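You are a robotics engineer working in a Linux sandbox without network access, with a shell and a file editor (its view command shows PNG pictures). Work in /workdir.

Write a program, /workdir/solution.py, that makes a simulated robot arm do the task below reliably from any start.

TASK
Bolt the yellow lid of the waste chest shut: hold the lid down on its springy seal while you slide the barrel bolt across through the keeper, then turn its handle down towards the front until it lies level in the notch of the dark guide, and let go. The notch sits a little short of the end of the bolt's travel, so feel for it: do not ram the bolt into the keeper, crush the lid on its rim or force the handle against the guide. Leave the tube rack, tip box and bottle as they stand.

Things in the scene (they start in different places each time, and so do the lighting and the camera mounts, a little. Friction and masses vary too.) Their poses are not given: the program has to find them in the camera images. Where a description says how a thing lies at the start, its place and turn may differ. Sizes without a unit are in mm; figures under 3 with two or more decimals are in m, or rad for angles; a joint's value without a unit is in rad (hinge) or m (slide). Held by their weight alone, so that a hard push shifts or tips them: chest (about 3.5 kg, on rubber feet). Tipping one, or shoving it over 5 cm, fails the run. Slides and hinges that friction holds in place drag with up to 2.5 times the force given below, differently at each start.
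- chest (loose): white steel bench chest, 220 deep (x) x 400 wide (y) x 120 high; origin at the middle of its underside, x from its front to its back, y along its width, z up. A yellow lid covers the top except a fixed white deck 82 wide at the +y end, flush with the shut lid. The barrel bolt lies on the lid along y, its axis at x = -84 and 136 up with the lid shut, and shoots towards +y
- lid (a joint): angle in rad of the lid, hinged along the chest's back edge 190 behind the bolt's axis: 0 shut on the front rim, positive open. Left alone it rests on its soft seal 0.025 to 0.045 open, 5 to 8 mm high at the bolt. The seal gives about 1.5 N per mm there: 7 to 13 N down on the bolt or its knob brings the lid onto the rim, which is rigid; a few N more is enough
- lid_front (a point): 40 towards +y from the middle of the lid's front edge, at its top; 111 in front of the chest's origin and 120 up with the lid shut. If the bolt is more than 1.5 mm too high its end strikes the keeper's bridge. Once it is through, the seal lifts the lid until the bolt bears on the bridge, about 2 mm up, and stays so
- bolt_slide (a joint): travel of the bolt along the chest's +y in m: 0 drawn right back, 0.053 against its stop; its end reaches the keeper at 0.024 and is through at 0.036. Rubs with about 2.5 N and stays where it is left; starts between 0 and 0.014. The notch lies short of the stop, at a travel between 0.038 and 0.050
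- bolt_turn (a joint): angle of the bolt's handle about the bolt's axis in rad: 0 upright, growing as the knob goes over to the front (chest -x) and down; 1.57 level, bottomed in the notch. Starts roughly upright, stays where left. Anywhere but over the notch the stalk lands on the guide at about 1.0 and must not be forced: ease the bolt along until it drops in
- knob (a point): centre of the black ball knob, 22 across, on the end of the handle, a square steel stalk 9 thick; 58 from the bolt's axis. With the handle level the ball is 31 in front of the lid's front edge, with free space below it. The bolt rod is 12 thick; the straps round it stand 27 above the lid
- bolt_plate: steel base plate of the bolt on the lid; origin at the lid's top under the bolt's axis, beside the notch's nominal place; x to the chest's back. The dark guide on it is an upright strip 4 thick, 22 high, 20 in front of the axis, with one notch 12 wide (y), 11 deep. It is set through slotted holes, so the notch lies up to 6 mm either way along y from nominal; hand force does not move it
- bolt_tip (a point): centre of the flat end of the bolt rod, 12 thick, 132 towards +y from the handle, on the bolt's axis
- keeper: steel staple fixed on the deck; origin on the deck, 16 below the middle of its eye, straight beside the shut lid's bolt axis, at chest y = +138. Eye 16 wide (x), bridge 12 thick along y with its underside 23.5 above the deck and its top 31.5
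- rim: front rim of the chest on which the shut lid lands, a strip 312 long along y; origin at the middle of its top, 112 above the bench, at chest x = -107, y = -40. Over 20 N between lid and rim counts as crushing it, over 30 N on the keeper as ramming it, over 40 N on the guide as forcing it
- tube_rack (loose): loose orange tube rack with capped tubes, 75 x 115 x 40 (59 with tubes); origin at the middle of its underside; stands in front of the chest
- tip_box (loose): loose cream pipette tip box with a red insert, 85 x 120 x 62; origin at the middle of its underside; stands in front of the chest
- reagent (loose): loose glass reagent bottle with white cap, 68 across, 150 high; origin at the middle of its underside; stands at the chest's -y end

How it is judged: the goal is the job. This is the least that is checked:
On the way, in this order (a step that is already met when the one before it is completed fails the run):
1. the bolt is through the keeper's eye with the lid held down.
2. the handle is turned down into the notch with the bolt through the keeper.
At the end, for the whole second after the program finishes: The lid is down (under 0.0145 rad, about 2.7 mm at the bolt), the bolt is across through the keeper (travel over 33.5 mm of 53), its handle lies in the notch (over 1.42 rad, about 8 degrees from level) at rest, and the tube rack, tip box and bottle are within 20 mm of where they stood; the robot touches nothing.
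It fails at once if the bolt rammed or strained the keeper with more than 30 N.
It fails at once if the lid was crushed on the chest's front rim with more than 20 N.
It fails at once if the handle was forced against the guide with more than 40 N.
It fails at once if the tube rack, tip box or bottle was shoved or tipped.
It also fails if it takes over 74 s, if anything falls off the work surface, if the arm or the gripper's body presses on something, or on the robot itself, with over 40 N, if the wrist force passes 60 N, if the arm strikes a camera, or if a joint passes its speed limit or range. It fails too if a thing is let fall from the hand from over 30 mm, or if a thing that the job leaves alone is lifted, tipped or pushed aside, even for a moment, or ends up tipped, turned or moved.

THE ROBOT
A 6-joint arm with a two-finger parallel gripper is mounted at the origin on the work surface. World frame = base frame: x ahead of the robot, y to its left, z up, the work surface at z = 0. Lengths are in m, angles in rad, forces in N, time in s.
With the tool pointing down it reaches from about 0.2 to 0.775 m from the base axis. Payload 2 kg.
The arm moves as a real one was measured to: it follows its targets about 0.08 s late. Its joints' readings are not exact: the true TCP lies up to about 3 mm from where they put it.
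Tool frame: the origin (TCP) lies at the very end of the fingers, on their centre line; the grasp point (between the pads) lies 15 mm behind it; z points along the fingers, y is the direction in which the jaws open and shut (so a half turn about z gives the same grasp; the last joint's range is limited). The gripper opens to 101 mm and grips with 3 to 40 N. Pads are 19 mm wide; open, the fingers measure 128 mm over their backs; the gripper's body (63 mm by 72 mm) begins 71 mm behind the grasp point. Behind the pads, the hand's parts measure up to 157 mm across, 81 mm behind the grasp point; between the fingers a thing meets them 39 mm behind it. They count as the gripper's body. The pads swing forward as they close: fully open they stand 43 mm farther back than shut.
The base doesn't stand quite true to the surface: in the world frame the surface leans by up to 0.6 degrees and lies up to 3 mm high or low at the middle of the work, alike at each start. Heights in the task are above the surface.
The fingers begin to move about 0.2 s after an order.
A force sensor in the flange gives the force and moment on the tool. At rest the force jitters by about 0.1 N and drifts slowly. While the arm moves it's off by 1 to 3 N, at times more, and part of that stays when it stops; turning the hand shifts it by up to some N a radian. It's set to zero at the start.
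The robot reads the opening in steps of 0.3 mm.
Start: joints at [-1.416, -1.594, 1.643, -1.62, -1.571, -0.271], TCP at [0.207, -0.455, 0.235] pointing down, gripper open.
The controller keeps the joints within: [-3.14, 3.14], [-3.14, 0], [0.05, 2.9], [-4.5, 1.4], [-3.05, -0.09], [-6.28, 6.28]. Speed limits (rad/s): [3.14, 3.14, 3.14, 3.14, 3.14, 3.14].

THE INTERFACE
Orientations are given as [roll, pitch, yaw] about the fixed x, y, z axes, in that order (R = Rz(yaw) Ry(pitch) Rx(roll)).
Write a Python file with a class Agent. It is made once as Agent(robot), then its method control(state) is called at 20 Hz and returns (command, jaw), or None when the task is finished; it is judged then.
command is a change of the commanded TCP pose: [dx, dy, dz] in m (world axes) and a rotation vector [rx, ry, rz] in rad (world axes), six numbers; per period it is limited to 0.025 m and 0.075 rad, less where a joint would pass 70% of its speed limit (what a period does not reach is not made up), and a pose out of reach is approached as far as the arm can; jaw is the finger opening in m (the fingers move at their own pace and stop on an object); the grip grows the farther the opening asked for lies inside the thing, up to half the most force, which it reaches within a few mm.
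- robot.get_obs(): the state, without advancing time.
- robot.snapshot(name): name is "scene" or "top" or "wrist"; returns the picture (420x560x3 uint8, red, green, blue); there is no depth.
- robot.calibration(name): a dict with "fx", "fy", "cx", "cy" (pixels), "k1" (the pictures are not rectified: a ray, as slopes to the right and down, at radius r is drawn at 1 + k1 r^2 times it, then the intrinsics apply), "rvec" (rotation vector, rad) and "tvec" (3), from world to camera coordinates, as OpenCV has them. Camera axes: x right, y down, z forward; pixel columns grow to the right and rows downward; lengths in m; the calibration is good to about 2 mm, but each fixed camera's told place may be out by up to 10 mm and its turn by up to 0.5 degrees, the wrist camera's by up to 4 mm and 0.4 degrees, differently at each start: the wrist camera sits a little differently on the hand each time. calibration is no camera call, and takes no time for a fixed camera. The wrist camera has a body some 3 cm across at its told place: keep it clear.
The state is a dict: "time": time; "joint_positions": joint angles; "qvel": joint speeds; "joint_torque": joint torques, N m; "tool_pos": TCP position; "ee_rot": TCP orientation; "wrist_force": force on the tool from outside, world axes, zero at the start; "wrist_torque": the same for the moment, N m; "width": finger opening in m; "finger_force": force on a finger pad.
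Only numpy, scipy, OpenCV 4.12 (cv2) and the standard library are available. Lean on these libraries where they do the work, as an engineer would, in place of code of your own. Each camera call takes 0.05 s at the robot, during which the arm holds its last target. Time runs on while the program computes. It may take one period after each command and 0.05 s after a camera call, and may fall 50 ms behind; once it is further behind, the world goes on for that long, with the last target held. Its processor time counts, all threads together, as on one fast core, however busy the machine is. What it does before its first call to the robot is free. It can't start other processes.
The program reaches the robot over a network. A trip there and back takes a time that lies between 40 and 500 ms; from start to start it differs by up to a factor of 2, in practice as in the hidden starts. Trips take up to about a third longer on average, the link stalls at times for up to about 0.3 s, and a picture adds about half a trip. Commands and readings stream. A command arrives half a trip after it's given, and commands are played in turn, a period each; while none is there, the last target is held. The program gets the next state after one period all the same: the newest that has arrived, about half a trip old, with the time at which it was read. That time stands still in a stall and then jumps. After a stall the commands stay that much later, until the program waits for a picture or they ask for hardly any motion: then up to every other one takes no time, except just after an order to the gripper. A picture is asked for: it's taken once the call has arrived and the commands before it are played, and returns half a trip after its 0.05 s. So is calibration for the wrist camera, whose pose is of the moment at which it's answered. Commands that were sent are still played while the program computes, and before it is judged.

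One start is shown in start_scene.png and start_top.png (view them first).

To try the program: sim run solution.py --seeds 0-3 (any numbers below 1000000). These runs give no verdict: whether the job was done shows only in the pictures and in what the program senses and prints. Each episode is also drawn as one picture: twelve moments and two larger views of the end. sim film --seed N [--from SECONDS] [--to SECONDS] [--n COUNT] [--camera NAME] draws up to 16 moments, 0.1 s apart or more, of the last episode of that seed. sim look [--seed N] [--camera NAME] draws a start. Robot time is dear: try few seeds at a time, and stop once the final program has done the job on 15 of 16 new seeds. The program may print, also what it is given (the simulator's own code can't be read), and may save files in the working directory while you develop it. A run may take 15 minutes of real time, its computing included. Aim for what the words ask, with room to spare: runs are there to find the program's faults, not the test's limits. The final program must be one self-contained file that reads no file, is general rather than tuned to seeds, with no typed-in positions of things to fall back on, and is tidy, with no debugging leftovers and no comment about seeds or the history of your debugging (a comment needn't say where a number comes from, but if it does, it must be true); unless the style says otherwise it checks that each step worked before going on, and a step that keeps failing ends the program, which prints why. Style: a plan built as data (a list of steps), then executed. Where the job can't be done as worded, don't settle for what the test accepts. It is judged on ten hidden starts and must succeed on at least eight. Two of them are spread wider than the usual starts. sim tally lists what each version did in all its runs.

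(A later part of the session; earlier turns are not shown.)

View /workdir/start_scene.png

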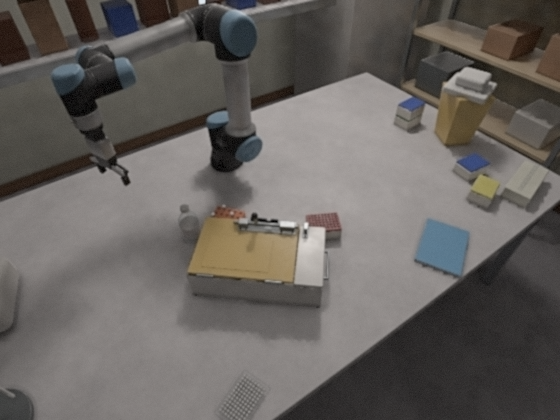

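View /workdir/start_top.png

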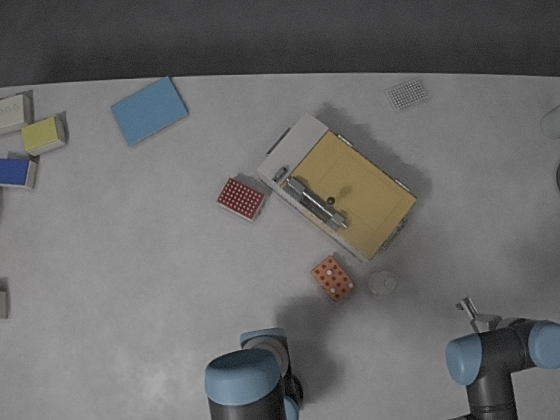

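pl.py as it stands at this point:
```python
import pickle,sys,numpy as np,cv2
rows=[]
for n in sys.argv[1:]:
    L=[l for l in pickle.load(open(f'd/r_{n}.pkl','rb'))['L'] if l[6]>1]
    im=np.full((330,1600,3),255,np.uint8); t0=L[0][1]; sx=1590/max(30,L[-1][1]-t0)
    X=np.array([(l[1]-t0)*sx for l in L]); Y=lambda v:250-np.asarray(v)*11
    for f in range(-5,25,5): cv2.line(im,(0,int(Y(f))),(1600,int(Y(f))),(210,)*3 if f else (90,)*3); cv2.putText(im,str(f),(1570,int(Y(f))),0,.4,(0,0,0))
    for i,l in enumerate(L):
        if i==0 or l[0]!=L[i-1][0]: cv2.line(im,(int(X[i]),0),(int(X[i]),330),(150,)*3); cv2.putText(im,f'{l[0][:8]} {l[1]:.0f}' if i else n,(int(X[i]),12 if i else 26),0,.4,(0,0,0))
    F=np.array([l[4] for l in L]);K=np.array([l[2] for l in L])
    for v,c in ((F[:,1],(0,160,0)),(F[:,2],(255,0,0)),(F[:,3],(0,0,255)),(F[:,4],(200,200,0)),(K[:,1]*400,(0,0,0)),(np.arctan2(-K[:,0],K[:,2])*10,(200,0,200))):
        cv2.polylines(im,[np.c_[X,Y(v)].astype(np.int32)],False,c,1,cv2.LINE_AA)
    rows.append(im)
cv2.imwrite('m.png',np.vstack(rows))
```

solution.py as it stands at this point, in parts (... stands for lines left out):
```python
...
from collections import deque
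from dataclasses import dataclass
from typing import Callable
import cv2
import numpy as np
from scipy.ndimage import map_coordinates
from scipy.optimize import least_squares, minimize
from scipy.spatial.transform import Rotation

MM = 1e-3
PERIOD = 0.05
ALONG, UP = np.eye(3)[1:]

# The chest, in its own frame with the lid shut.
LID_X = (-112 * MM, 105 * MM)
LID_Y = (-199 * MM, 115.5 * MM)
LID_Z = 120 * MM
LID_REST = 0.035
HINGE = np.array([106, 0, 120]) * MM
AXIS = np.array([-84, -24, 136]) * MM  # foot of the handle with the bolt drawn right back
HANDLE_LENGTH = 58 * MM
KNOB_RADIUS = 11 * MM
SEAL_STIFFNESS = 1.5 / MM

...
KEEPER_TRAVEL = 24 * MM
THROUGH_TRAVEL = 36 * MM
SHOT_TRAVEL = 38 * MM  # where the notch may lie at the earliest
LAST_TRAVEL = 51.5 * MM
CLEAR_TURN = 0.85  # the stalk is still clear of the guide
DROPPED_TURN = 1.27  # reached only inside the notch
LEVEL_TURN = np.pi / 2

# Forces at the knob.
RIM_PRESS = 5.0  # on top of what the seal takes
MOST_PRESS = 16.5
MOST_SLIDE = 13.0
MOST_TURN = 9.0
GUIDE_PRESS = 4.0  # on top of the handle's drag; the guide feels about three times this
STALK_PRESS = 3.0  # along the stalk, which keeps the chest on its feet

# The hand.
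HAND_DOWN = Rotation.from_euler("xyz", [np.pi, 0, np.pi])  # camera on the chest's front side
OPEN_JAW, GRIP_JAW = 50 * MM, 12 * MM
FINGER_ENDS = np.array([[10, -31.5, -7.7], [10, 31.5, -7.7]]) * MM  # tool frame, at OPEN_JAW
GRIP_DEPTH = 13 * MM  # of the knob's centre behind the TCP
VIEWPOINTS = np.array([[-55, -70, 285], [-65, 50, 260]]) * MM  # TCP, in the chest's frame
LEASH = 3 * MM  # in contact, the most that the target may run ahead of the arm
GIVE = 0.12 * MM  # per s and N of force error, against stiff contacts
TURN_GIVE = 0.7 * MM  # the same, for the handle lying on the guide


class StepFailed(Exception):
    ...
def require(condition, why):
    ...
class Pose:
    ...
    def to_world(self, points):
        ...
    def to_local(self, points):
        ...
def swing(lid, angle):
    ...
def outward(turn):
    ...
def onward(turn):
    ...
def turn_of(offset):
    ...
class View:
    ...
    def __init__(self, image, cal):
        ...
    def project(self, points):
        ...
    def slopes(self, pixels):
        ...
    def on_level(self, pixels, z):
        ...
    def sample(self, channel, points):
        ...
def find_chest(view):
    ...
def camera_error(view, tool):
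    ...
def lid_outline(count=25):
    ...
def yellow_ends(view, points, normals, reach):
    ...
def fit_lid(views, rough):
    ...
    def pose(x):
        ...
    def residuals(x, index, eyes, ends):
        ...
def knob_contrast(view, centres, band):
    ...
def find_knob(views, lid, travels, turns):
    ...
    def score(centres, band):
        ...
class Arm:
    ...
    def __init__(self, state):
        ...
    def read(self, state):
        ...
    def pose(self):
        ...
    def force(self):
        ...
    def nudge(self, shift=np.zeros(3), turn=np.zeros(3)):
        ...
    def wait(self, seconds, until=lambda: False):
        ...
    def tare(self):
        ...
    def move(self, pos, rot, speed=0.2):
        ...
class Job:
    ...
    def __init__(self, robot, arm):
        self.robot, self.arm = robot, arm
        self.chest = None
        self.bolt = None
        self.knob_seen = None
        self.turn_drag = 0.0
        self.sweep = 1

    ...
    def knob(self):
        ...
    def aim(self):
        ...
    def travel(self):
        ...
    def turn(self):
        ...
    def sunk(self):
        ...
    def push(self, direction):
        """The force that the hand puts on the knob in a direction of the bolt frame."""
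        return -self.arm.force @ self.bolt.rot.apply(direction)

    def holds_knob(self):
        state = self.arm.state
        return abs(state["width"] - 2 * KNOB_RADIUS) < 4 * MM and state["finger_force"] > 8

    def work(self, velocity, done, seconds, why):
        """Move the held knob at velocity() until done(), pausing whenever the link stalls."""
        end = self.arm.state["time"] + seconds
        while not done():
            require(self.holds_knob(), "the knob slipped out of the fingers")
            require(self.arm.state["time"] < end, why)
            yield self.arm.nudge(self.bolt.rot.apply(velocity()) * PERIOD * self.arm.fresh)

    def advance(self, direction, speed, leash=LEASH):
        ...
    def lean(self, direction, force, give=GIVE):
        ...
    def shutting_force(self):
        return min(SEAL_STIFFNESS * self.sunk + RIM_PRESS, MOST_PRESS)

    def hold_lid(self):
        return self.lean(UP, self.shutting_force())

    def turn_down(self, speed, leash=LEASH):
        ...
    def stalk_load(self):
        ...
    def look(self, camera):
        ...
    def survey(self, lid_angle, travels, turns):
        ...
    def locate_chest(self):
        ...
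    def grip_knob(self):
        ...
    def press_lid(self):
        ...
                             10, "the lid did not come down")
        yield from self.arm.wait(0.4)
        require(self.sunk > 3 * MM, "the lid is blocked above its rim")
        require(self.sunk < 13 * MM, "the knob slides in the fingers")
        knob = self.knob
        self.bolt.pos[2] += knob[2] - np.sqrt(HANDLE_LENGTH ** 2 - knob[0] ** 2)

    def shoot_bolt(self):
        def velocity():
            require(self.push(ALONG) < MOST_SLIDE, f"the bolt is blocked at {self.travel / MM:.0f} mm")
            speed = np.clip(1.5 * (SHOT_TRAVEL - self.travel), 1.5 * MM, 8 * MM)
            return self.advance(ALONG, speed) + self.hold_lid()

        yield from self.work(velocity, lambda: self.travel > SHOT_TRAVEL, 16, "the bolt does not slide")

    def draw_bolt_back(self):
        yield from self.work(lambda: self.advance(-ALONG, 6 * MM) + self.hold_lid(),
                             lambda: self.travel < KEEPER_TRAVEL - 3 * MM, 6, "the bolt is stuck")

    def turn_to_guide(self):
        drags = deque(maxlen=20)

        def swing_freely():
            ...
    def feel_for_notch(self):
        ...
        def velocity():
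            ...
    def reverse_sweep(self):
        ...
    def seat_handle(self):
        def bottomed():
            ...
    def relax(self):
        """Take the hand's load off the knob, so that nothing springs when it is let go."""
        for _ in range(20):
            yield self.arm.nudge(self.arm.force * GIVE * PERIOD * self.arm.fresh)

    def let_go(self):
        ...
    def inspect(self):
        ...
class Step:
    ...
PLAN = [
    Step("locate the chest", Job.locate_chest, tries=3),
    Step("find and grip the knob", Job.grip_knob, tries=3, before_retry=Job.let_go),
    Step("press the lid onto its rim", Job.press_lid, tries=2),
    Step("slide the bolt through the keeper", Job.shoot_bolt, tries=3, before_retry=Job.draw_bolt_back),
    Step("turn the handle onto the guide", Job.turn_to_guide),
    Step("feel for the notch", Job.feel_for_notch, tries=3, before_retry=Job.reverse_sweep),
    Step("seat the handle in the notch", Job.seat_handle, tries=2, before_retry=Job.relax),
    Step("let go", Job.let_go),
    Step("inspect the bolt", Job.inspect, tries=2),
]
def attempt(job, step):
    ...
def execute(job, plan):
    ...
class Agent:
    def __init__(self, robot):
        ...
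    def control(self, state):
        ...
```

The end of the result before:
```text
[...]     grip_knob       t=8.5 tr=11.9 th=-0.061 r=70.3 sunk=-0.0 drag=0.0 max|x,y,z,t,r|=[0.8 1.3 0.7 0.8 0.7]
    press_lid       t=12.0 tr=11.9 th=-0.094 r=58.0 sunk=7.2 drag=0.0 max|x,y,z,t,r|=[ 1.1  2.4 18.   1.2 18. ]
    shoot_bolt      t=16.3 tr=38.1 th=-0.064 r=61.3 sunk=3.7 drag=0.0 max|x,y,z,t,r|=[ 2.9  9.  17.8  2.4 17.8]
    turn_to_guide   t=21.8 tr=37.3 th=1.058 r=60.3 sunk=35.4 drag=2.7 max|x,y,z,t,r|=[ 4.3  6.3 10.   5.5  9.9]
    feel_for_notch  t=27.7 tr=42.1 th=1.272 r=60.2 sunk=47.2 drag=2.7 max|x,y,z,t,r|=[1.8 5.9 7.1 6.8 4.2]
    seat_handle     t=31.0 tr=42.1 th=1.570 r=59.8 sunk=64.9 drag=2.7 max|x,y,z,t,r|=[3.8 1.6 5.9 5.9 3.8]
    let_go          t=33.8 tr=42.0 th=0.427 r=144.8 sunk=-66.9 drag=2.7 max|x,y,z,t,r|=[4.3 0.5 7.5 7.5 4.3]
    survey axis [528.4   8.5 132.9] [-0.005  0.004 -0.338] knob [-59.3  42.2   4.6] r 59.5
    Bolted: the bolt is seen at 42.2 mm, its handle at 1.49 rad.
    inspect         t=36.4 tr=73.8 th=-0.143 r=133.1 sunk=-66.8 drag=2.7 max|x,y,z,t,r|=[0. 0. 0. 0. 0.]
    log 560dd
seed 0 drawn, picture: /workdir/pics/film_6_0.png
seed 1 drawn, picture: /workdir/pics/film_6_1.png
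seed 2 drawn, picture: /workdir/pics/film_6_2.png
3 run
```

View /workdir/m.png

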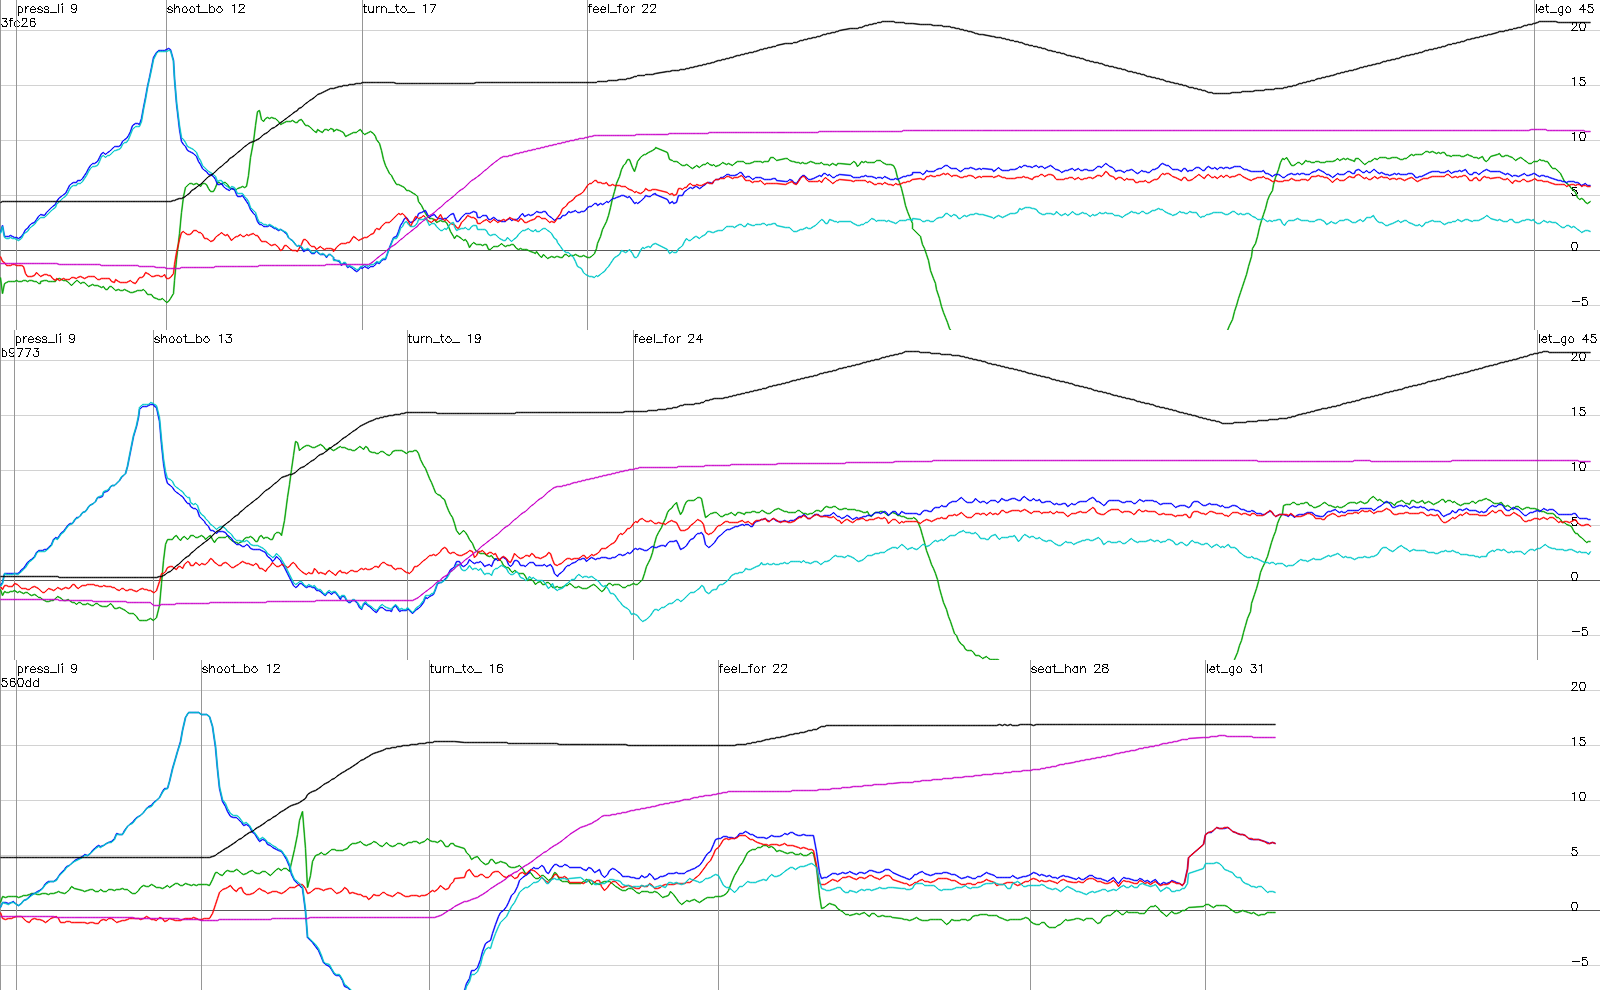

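```bash
cd /workdir; cat > t3.py <<'E'
import solution as S
from solution import *
import pickle,glob,sys
np.set_printoptions(precision=4,suppress=True,linewidth=170,legacy='1.25')
def load(f,k=1):
    V=pickle.load(open(f,'rb'))['V']; ch=find_chest(View(*V[0][1:3])); n=len(VIEWPOINTS)
    vs=[View(*v[1:3]) for v in V[k:k+n]]
    if len(vs)<n: return None
    T=Pose(*V[k+n-1][3:]); e=camera_error(vs[-1],T)
    for v in vs: v.pose.pos+=e
    return ch,vs,vs[-1].pose.rot.inv().apply(e)
def dims(vs,lid):
    points,normals,en=lid_outline()
    ends,clean=map(np.array,zip(*(yellow_ends(v,lid.to_world(points),lid.rot.apply(normals),.005) for v in vs)))
    vi,I=np.nonzero(clean);E=np.array([v.pose.pos for v in vs])[vi];R=ends[clean]-E
    P=lambda x:Pose(lid.to_world([0,0,x[0]]),lid.rot*Rotation.from_rotvec(x[1:4]))
    def res(x):
        l=P(x);e=l.to_local(E);r=R@l.rot.as_matrix();h=e+r*(LID_Z-e[:,2:])/r[:,2:]
        return (np.sum((h-points[I])*normals[I],1)-x[4:][I//25])/.0003
    f=least_squares(res,np.zeros(8),loss='cauchy',x_scale=.001);print('  ',f.x,'size',np.array([np.ptp(LID_X)+f.x[4]+f.x[5],np.ptp(LID_Y)+f.x[6]+f.x[7]]),P(f.x).rot.as_euler('xyz'),P(f.x).to_world(AXIS))
    r0=res(np.zeros(8))
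    for k in range(len(vs)): print('  ',[(((vi==k)&(I//25==e)).sum(),round(.3*np.median(r0[(vi==k)&(I//25==e)]),2)) if ((vi==k)&(I//25==e)).any() else None for e in range(4)])
    return ends,clean
if __name__=='__main__':
  out=[]
  for f in sorted(glob.glob('d/r_*.pkl')):
    for k,a in ((1,.035),(3,.01)):
        x=load(f,k)
        if x is None: continue
        ch,vs,e=x; lid=fit_lid(vs,swing(ch,a)); print(f,k,e*1e3); ends,cl=dims(vs,lid)
        row=[]
        for v,en,c in zip(vs,ends,cl):
            im=v.image[...,::-1].copy()
            for p in v.project(en[c]): cv2.circle(im,tuple(np.round(p).astype(int)),1,(0,0,255),-1)
            row.append(im)
        out.append(np.vstack(row))
  cv2.imwrite('m.png',np.hstack(out[-3:]))
E
python3 t3.py
```

View /workdir/m.png

```text
d/r_3fc26.pkl 1 [-3.2471 -3.2342  0.    ]
   [ 0.0025 -0.002   0.0043  0.0001  0.0008 -0.0025 -0.0011 -0.0015] size [0.2153 0.3119] [-0.0148  0.0288  0.2507] [0.537  0.0587 0.1409]
   [(25, -0.07), (10, -0.58), (22, -0.4), (25, 0.05)]
   [(19, 0.03), (16, 0.18), (9, 0.8), (13, -0.55)]
d/r_560dd.pkl 1 [-2.7983 -3.4366  0.    ]
   [ 0.0029 -0.0015  0.0053 -0.0002  0.0009 -0.0025 -0.0013 -0.0015] size [0.2154 0.3116] [-0.0026  0.0279 -0.3367] [0.5292 0.0079 0.1399]
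   [(25, -0.14), (10, -0.09), (23, -0.3), (25, 0.11)]
   [(18, 0.15), (17, -0.17), (7, 0.82), (19, -0.75)]
d/r_560dd.pkl 3 [-2.8052 -3.4237  0.    ]
   [ 0.003   0.0009  0.0044  0.0008  0.0009 -0.0026 -0.0015 -0.0016] size [0.2153 0.3114] [-0.0036  0.0085 -0.3375] [0.5289 0.0081 0.1363]
   [(25, -0.17), (10, -0.14), (21, -0.35), (25, 0.06)]
   [(19, 0.15), (14, 0.05), (10, 0.56), (10, -1.05)]
d/r_b9773.pkl 1 [ 0.7892 -2.5699 -0.    ]
   [ 0.0025 -0.0031  0.007  -0.0006  0.0011 -0.0023 -0.0012 -0.0013] size [0.2158 0.312 ] [-0.0033  0.0307  0.8782] [0.5533 0.1714 0.1399]
   [(25, -0.04), (10, -0.16), (23, -0.18), (24, 0.12)]
   [(15, 0.08), (16, 0.15), (3, 0.65), (19, -0.56)]
```

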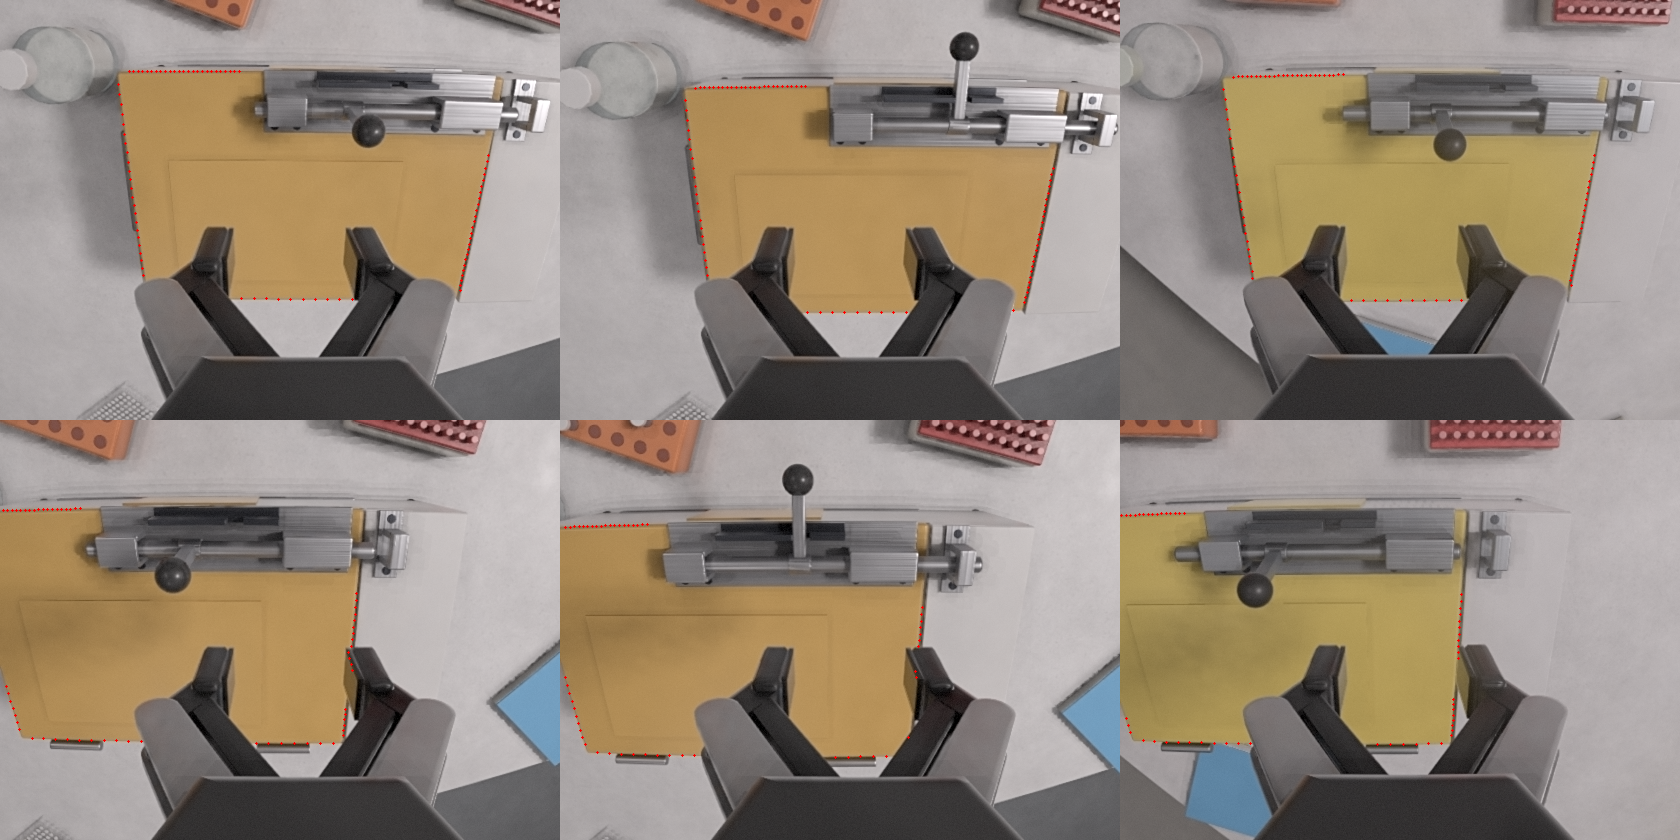

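```bash
cd /workdir; python3 - <<'E'
from t3 import *
D,L,C,f0,g=pickle.load(open('d/ex2.pkl','rb'))
for lo,hi in ((17,23),(35,43)):
    A=np.array([np.r_[C.inv().apply(s['wrist_force']),C.inv().apply(s['wrist_torque'])] for t,s,p in L if lo<s['time']<hi])
    print('x offset of contact',np.polyfit(A[:,1],A[:,5],1),A[:,5].std())
for f in sorted(glob.glob('d/r_*.pkl')):
    v=pickle.load(open(f,'rb'))['V'][1]; w=View(*v[1:3]); T=Pose(*v[3:]); print(T.to_local(w.pose.pos),(T.rot.inv()*w.pose.rot).as_rotvec(),w.project(T.to_world(FINGER_ENDS)).ravel(),w.matrix.ravel()[[0,2,5]])
I=[cv2.resize(D[i][1][200:310,220:360,::-1],None,fx=4,fy=4,interpolation=cv2.INTER_CUBIC) for i in (4,5,8)]
cv2.imwrite('m.png',(255*(np.hstack(I)/255)**.6).astype(np.uint8))
E
```

View /workdir/m.png

```text
x offset of contact [-0.0007  0.0512] 0.00943285286162529
x offset of contact [0.0236 0.3796] 0.06909713948317775
[ 0.0817 -0.0043 -0.174 ] [-0.2909 -0.2923  1.5516] [212.4559 219.3187 353.1586 219.247 ] [405.3885 272.8395 204.9804]
[ 0.0817 -0.0043 -0.174 ] [-0.2909 -0.2922  1.5516] [212.4312 219.3602 353.1478 219.2926] [405.3885 272.8395 204.9804]
[ 0.0817 -0.0043 -0.174 ] [-0.2909 -0.2922  1.5516] [212.4291 219.3196 353.1564 219.254 ] [405.3885 272.8395 204.9804]
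```

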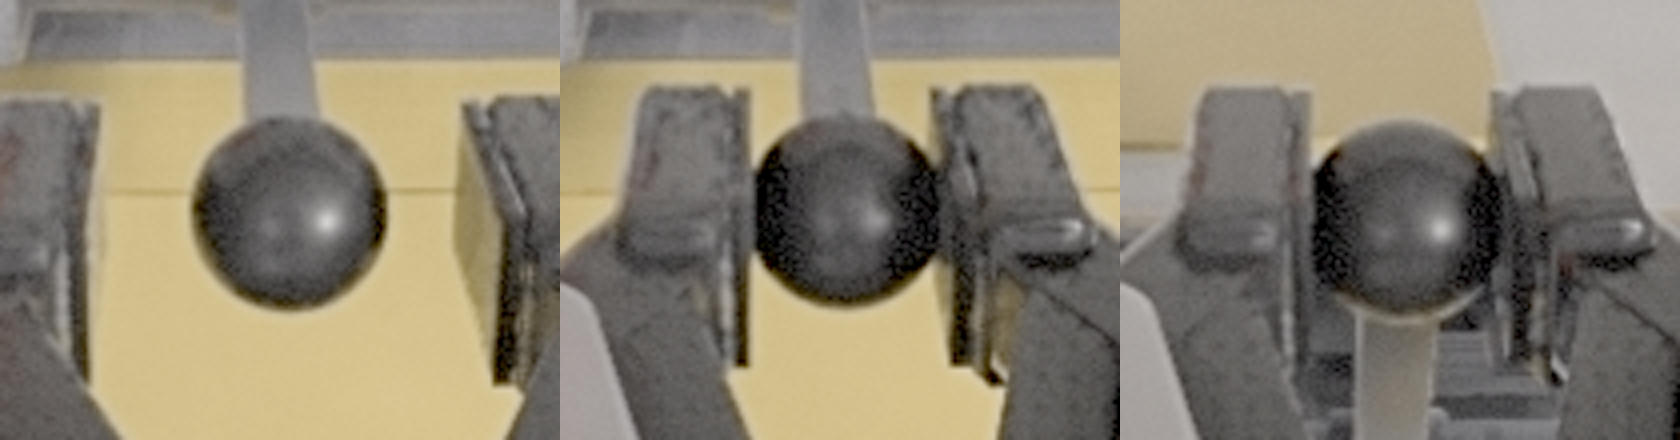

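```bash
cd /workdir; python3 - <<'E'
s=open('solution.py').read()
def R(a,b):
    global s
    assert s.count(a)==1,a
    s=s.replace(a,b)
R('''LID_X = (-112 * MM, 105 * MM)
LID_Y = (-199 * MM, 115.5 * MM)
LID_Z = 120 * MM
''','''LID_X = (-111 * MM, 104.3 * MM)  # the lid's yellow outline as the wrist camera sees it
LID_Y = (-197.7 * MM, 114 * MM)
LID_Z = 118.5 * MM
''')
R('''MOST_SLIDE = 13.0
''','''RETRY_PRESS = 2.0  # more each time the bolt catches on the keeper
CATCH = 4.0  # rise over the bolt's drag that means it has caught
MOST_SLIDE = 13.0
''')
R('''VIEWPOINTS = np.array([[-55, -70, 285], [-65, 50, 260]]) * MM  # TCP, in the chest's frame''',
'''# TCP places in the chest's frame; from the last, both fingers are seen against the lid.
VIEWPOINTS = np.array([[-65, 40, 285], [-60, -65, 265]]) * MM''')
R('''        self.turn_drag = 0.0
''','''        self.extra_press = 0.0
        self.turn_drag = 0.0
''')
R("RIM_PRESS, MOST_PRESS)\n","RIM_PRESS, MOST_PRESS) + self.extra_press\n")
R("self.lean(UP, self.shutting_force())","self.lean(-UP, self.shutting_force())")
R('''    def shoot_bolt(self):
        def velocity():
            require(self.push(ALONG) < MOST_SLIDE, f"the bolt is blocked at {self.travel / MM:.0f} mm")
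''','''    def shoot_bolt(self):
        drags = deque([MOST_SLIDE], maxlen=8)

        def velocity():
            limit = MOST_SLIDE
            if self.travel < KEEPER_TRAVEL - 2.5 * MM:
                drags.append(self.push(ALONG))
            else:
                limit = min(limit, np.median(drags) + CATCH)
            require(self.push(ALONG) < limit, f"the bolt is blocked at {self.travel / MM:.0f} mm")
''')
R('''    def draw_bolt_back(self):
''','''    def draw_bolt_back(self):
        self.extra_press += RETRY_PRESS
''')
R("KEEPER_TRAVEL - 3 * MM, 6,","KEEPER_TRAVEL - 8 * MM, 8,")
R('''        for _ in range(20):
            yield self.arm.nudge(self.arm.force * GIVE * PERIOD * self.arm.fresh)
''','''        for _ in range(round(1 / PERIOD)):
            yield self.drive(self.lean(onward(self.turn), 0, TURN_GIVE)
                             + self.lean(outward(self.turn), 0) + self.lean(ALONG, 0))
''')
R('''"""Take the hand's load off the knob, so that nothing springs when it is let go."""''','''"""Ease the hand's load on the knob for a second."""''')
R('''    def work(self, velocity, done, seconds, why):
        """Move the held knob at velocity() until done(), pausing whenever the link stalls."""
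''','''    def drive(self, velocity):
        """The command for a velocity in the bolt frame; the arm holds still on stale readings."""
        return self.arm.nudge(self.bolt.rot.apply(velocity) * PERIOD * self.arm.fresh)

    def work(self, velocity, done, seconds, why):
        """Move the held knob at velocity() until done(); fails with why when time runs out."""
''')
R("yield self.arm.nudge(self.bolt.rot.apply(velocity()) * PERIOD * self.arm.fresh)","yield self.drive(velocity())")
open('solution.py','w').write(s)
E
cat solution.py devtail.py > dev.py; sim run dev.py --seeds 0,1,3,4 | tee out.txt; python3 pl.py $(awk '$1=="log"{print $2}' out.txt)
```

View /workdir/m.png

```text
seed 0: ran (39.92 s, 0.1 s of it while the program computed)
  peaks (forces smoothed over 0.04 s; joint_speed as a share of its limit): {'wrist_N': 18.3, 'joint_speed': 0.44}
  printed:
    survey axis [535.3  58.1 143.4] [-0.015  0.033  0.251] knob [ 7.   9.6 57.9] r 58.4
    grip_knob       t=9.2 tr=11.0 th=-0.147 r=64.9 sunk=-0.0 drag=0.0 max|x,y,z,t,r|=[1.3 4.2 2.  1.5 1.9]
    press_lid       t=12.7 tr=10.8 th=-0.185 r=58.0 sunk=7.5 drag=0.0 max|x,y,z,t,r|=[ 2.1  4.7 17.9  3.3 17.6]
    shoot_bolt      t=17.1 tr=38.0 th=-0.184 r=57.9 sunk=7.6 drag=0.0 max|x,y,z,t,r|=[ 1.3  6.6 18.   3.3 17.7]
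    turn_to_guide   t=23.6 tr=37.5 th=1.061 r=59.1 sunk=35.7 drag=2.9 max|x,y,z,t,r|=[ 3.6  6.3 16.5  5.7 16.3]
    feel_for_notch  t=30.0 tr=41.9 th=1.272 r=59.1 sunk=47.2 drag=2.9 max|x,y,z,t,r|=[1.5 7.6 7.1 6.7 3.3]
    seat_handle     t=33.4 tr=41.7 th=1.574 r=58.9 sunk=64.7 drag=2.9 max|x,y,z,t,r|=[3.3 2.  6.3 6.3 3.3]
    let_go          t=36.1 tr=41.7 th=0.393 r=153.9 sunk=-77.6 drag=2.9 max|x,y,z,t,r|=[5.5 0.9 8.5 8.7 5.3]
    survey axis [534.7  58.2 138.9] [-0.015  0.008  0.251] knob [-57.9  40.3   0.6] r 57.9
    Bolted: the bolt is seen at 40.3 mm, its handle at 1.56 rad.
    inspect         t=38.3 tr=-41.0 th=-0.167 r=144.3 sunk=-77.8 drag=2.9 max|x,y,z,t,r|=[0. 0. 0. 0. 0.]
    log 3fc26
seed 1: ran (38.38 s, 0.1 s of it while the program computed)
  peaks (forces smoothed over 0.04 s; joint_speed as a share of its limit): {'wrist_N': 17.6, 'joint_speed': 0.37}
  printed:
    survey axis [552.1 169.7 142. ] [-0.003  0.03   0.879] knob [10.9  0.1 57.3] r 58.3
    grip_knob       t=9.0 tr=0.5 th=-0.205 r=65.0 sunk=0.0 drag=0.0 max|x,y,z,t,r|=[0.9 1.8 0.9 0.8 0.7]
    press_lid       t=12.3 tr=0.2 th=-0.249 r=58.0 sunk=7.0 drag=0.0 max|x,y,z,t,r|=[ 2.3  3.8 16.6  2.  16.6]
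    shoot_bolt      t=18.1 tr=38.0 th=-0.249 r=57.8 sunk=7.2 drag=0.0 max|x,y,z,t,r|=[ 4.2  4.3 16.5  1.9 16.6]
    turn_to_guide   t=25.1 tr=38.1 th=1.088 r=58.5 sunk=36.0 drag=1.9 max|x,y,z,t,r|=[ 3.7  3.8 15.9  4.8 16.2]
    feel_for_notch  t=29.0 tr=39.8 th=1.272 r=58.4 sunk=46.0 drag=1.9 max|x,y,z,t,r|=[2.  4.  6.2 6.2 2.9]
    seat_handle     t=32.0 tr=39.9 th=1.571 r=58.1 sunk=63.2 drag=1.9 max|x,y,z,t,r|=[3.6 1.7 5.9 5.9 3.7]
    let_go          t=34.7 tr=40.0 th=0.390 r=152.9 sunk=-78.2 drag=1.9 max|x,y,z,t,r|=[4.3 1.8 6.8 6.8 4.2]
    survey axis [551.9 169.8 138.3] [-0.004  0.012  0.877] knob [-57.8  39.1  -0.8] r 57.8
    Bolted: the bolt is seen at 39.1 mm, its handle at 1.59 rad.
    inspect         t=36.9 tr=-40.9 th=-0.167 r=143.5 sunk=-78.2 drag=1.9 max|x,y,z,t,r|=[0. 0. 0. 0. 0.]
    log b9773
seed 3: ran (38.61 s, 0.1 s of it while the program computed)
  peaks (forces smoothed over 0.04 s; joint_speed as a share of its limit): {'wrist_N': 20.14, 'joint_speed': 0.49}
  printed:
    survey axis [ 466.6 -131.7  145.9] [-0.006  0.032  0.265] knob [-7.4  2.8 56.9] r 57.4
    grip_knob       t=8.1 tr=3.4 th=0.078 r=63.9 sunk=0.0 drag=0.0 max|x,y,z,t,r|=[1.1 2.2 0.9 1.  1. ]
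    press_lid       t=11.4 tr=3.0 th=0.079 r=58.0 sunk=7.2 drag=0.0 max|x,y,z,t,r|=[ 3.8  4.9 18.8  2.5 19.1]
    shoot_bolt      t=17.1 tr=38.1 th=0.079 r=57.8 sunk=7.4 drag=0.0 max|x,y,z,t,r|=[ 3.8  6.2 18.7  2.3 19. ]
    turn_to_guide   t=22.8 tr=37.9 th=1.042 r=58.6 sunk=35.4 drag=3.3 max|x,y,z,t,r|=[ 3.4  5.6 16.   5.9 16.2]
    feel_for_notch  t=28.9 tr=43.5 th=1.270 r=58.3 sunk=47.8 drag=3.3 max|x,y,z,t,r|=[3.1 7.9 7.2 7.6 3.2]
    seat_handle     t=31.9 tr=43.4 th=1.571 r=57.9 sunk=65.0 drag=3.3 max|x,y,z,t,r|=[3.7 2.1 7.1 7.1 3.8]
    let_go          t=34.7 tr=43.5 th=0.385 r=154.4 sunk=-78.2 drag=3.3 max|x,y,z,t,r|=[4.4 2.  8.3 8.4 4.3]
    survey axis [ 465.9 -132.1  141.4] [-0.004  0.006  0.266] knob [-57.4  42.9  -0.8] r 57.4
    Bolted: the bolt is seen at 42.9 mm, its handle at 1.58 rad.
    inspect         t=37.0 tr=-41.0 th=-0.166 r=145.2 sunk=-78.2 drag=3.3 max|x,y,z,t,r|=[0. 0. 0. 0. 0.]
    log 4748d
seed 4: ran (40.45 s, 0.1 s of it while the program computed)
  peaks (forces smoothed over 0.04 s; joint_speed as a share of its limit): {'wrist_N': 17.44, 'joint_speed': 0.54}
  printed:
    survey axis [532.9 -55.1 139.9] [-0.008  0.026 -0.398] knob [11.4 12.2 57.4] r 58.5
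    grip_knob       t=8.9 tr=13.0 th=-0.208 r=65.1 sunk=-0.0 drag=0.0 max|x,y,z,t,r|=[0.4 2.  0.7 0.5 0.7]
    press_lid       t=12.2 tr=13.0 th=-0.257 r=58.0 sunk=7.1 drag=0.0 max|x,y,z,t,r|=[ 2.7  2.1 17.   2.2 17.1]
    shoot_bolt      t=16.4 tr=38.0 th=-0.258 r=57.9 sunk=7.2 drag=0.0 max|x,y,z,t,r|=[ 3.2  6.3 17.   2.  17.1]
    turn_to_guide   t=23.0 tr=37.6 th=1.042 r=59.0 sunk=33.5 drag=2.9 max|x,y,z,t,r|=[ 3.9  6.2 15.8  5.6 15.9]
    feel_for_notch  t=30.7 tr=46.6 th=1.271 r=58.9 sunk=45.8 drag=2.9 max|x,y,z,t,r|=[2.  8.7 7.5 7.1 4.1]
    seat_handle     t=33.8 tr=46.5 th=1.578 r=58.6 sunk=63.6 drag=2.9 max|x,y,z,t,r|=[3.6 1.  6.7 6.7 3.6]
    let_go          t=36.5 tr=46.4 th=0.393 r=153.3 sunk=-78.4 drag=2.9 max|x,y,z,t,r|=[4.7 0.9 8.1 8.1 4.5]
    survey axis [532.6 -55.  135.6] [-0.008  0.003 -0.397] knob [-58.3  45.8   1.1] r 58.3
    Bolted: the bolt is seen at 45.8 mm, its handle at 1.55 rad.
    inspect         t=38.8 tr=-41.0 th=-0.168 r=143.6 sunk=-78.4 drag=2.9 max|x,y,z,t,r|=[0. 0. 0. 0. 0.]
    log 45377
seed 0 drawn, picture: /workdir/pics/film_10_0.png
seed 1 drawn, picture: /workdir/pics/film_10_1.png
seed 3 drawn, picture: /workdir/pics/film_10_3.png
seed 4 drawn, picture: /workdir/pics/film_10_4.png
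4 run
```

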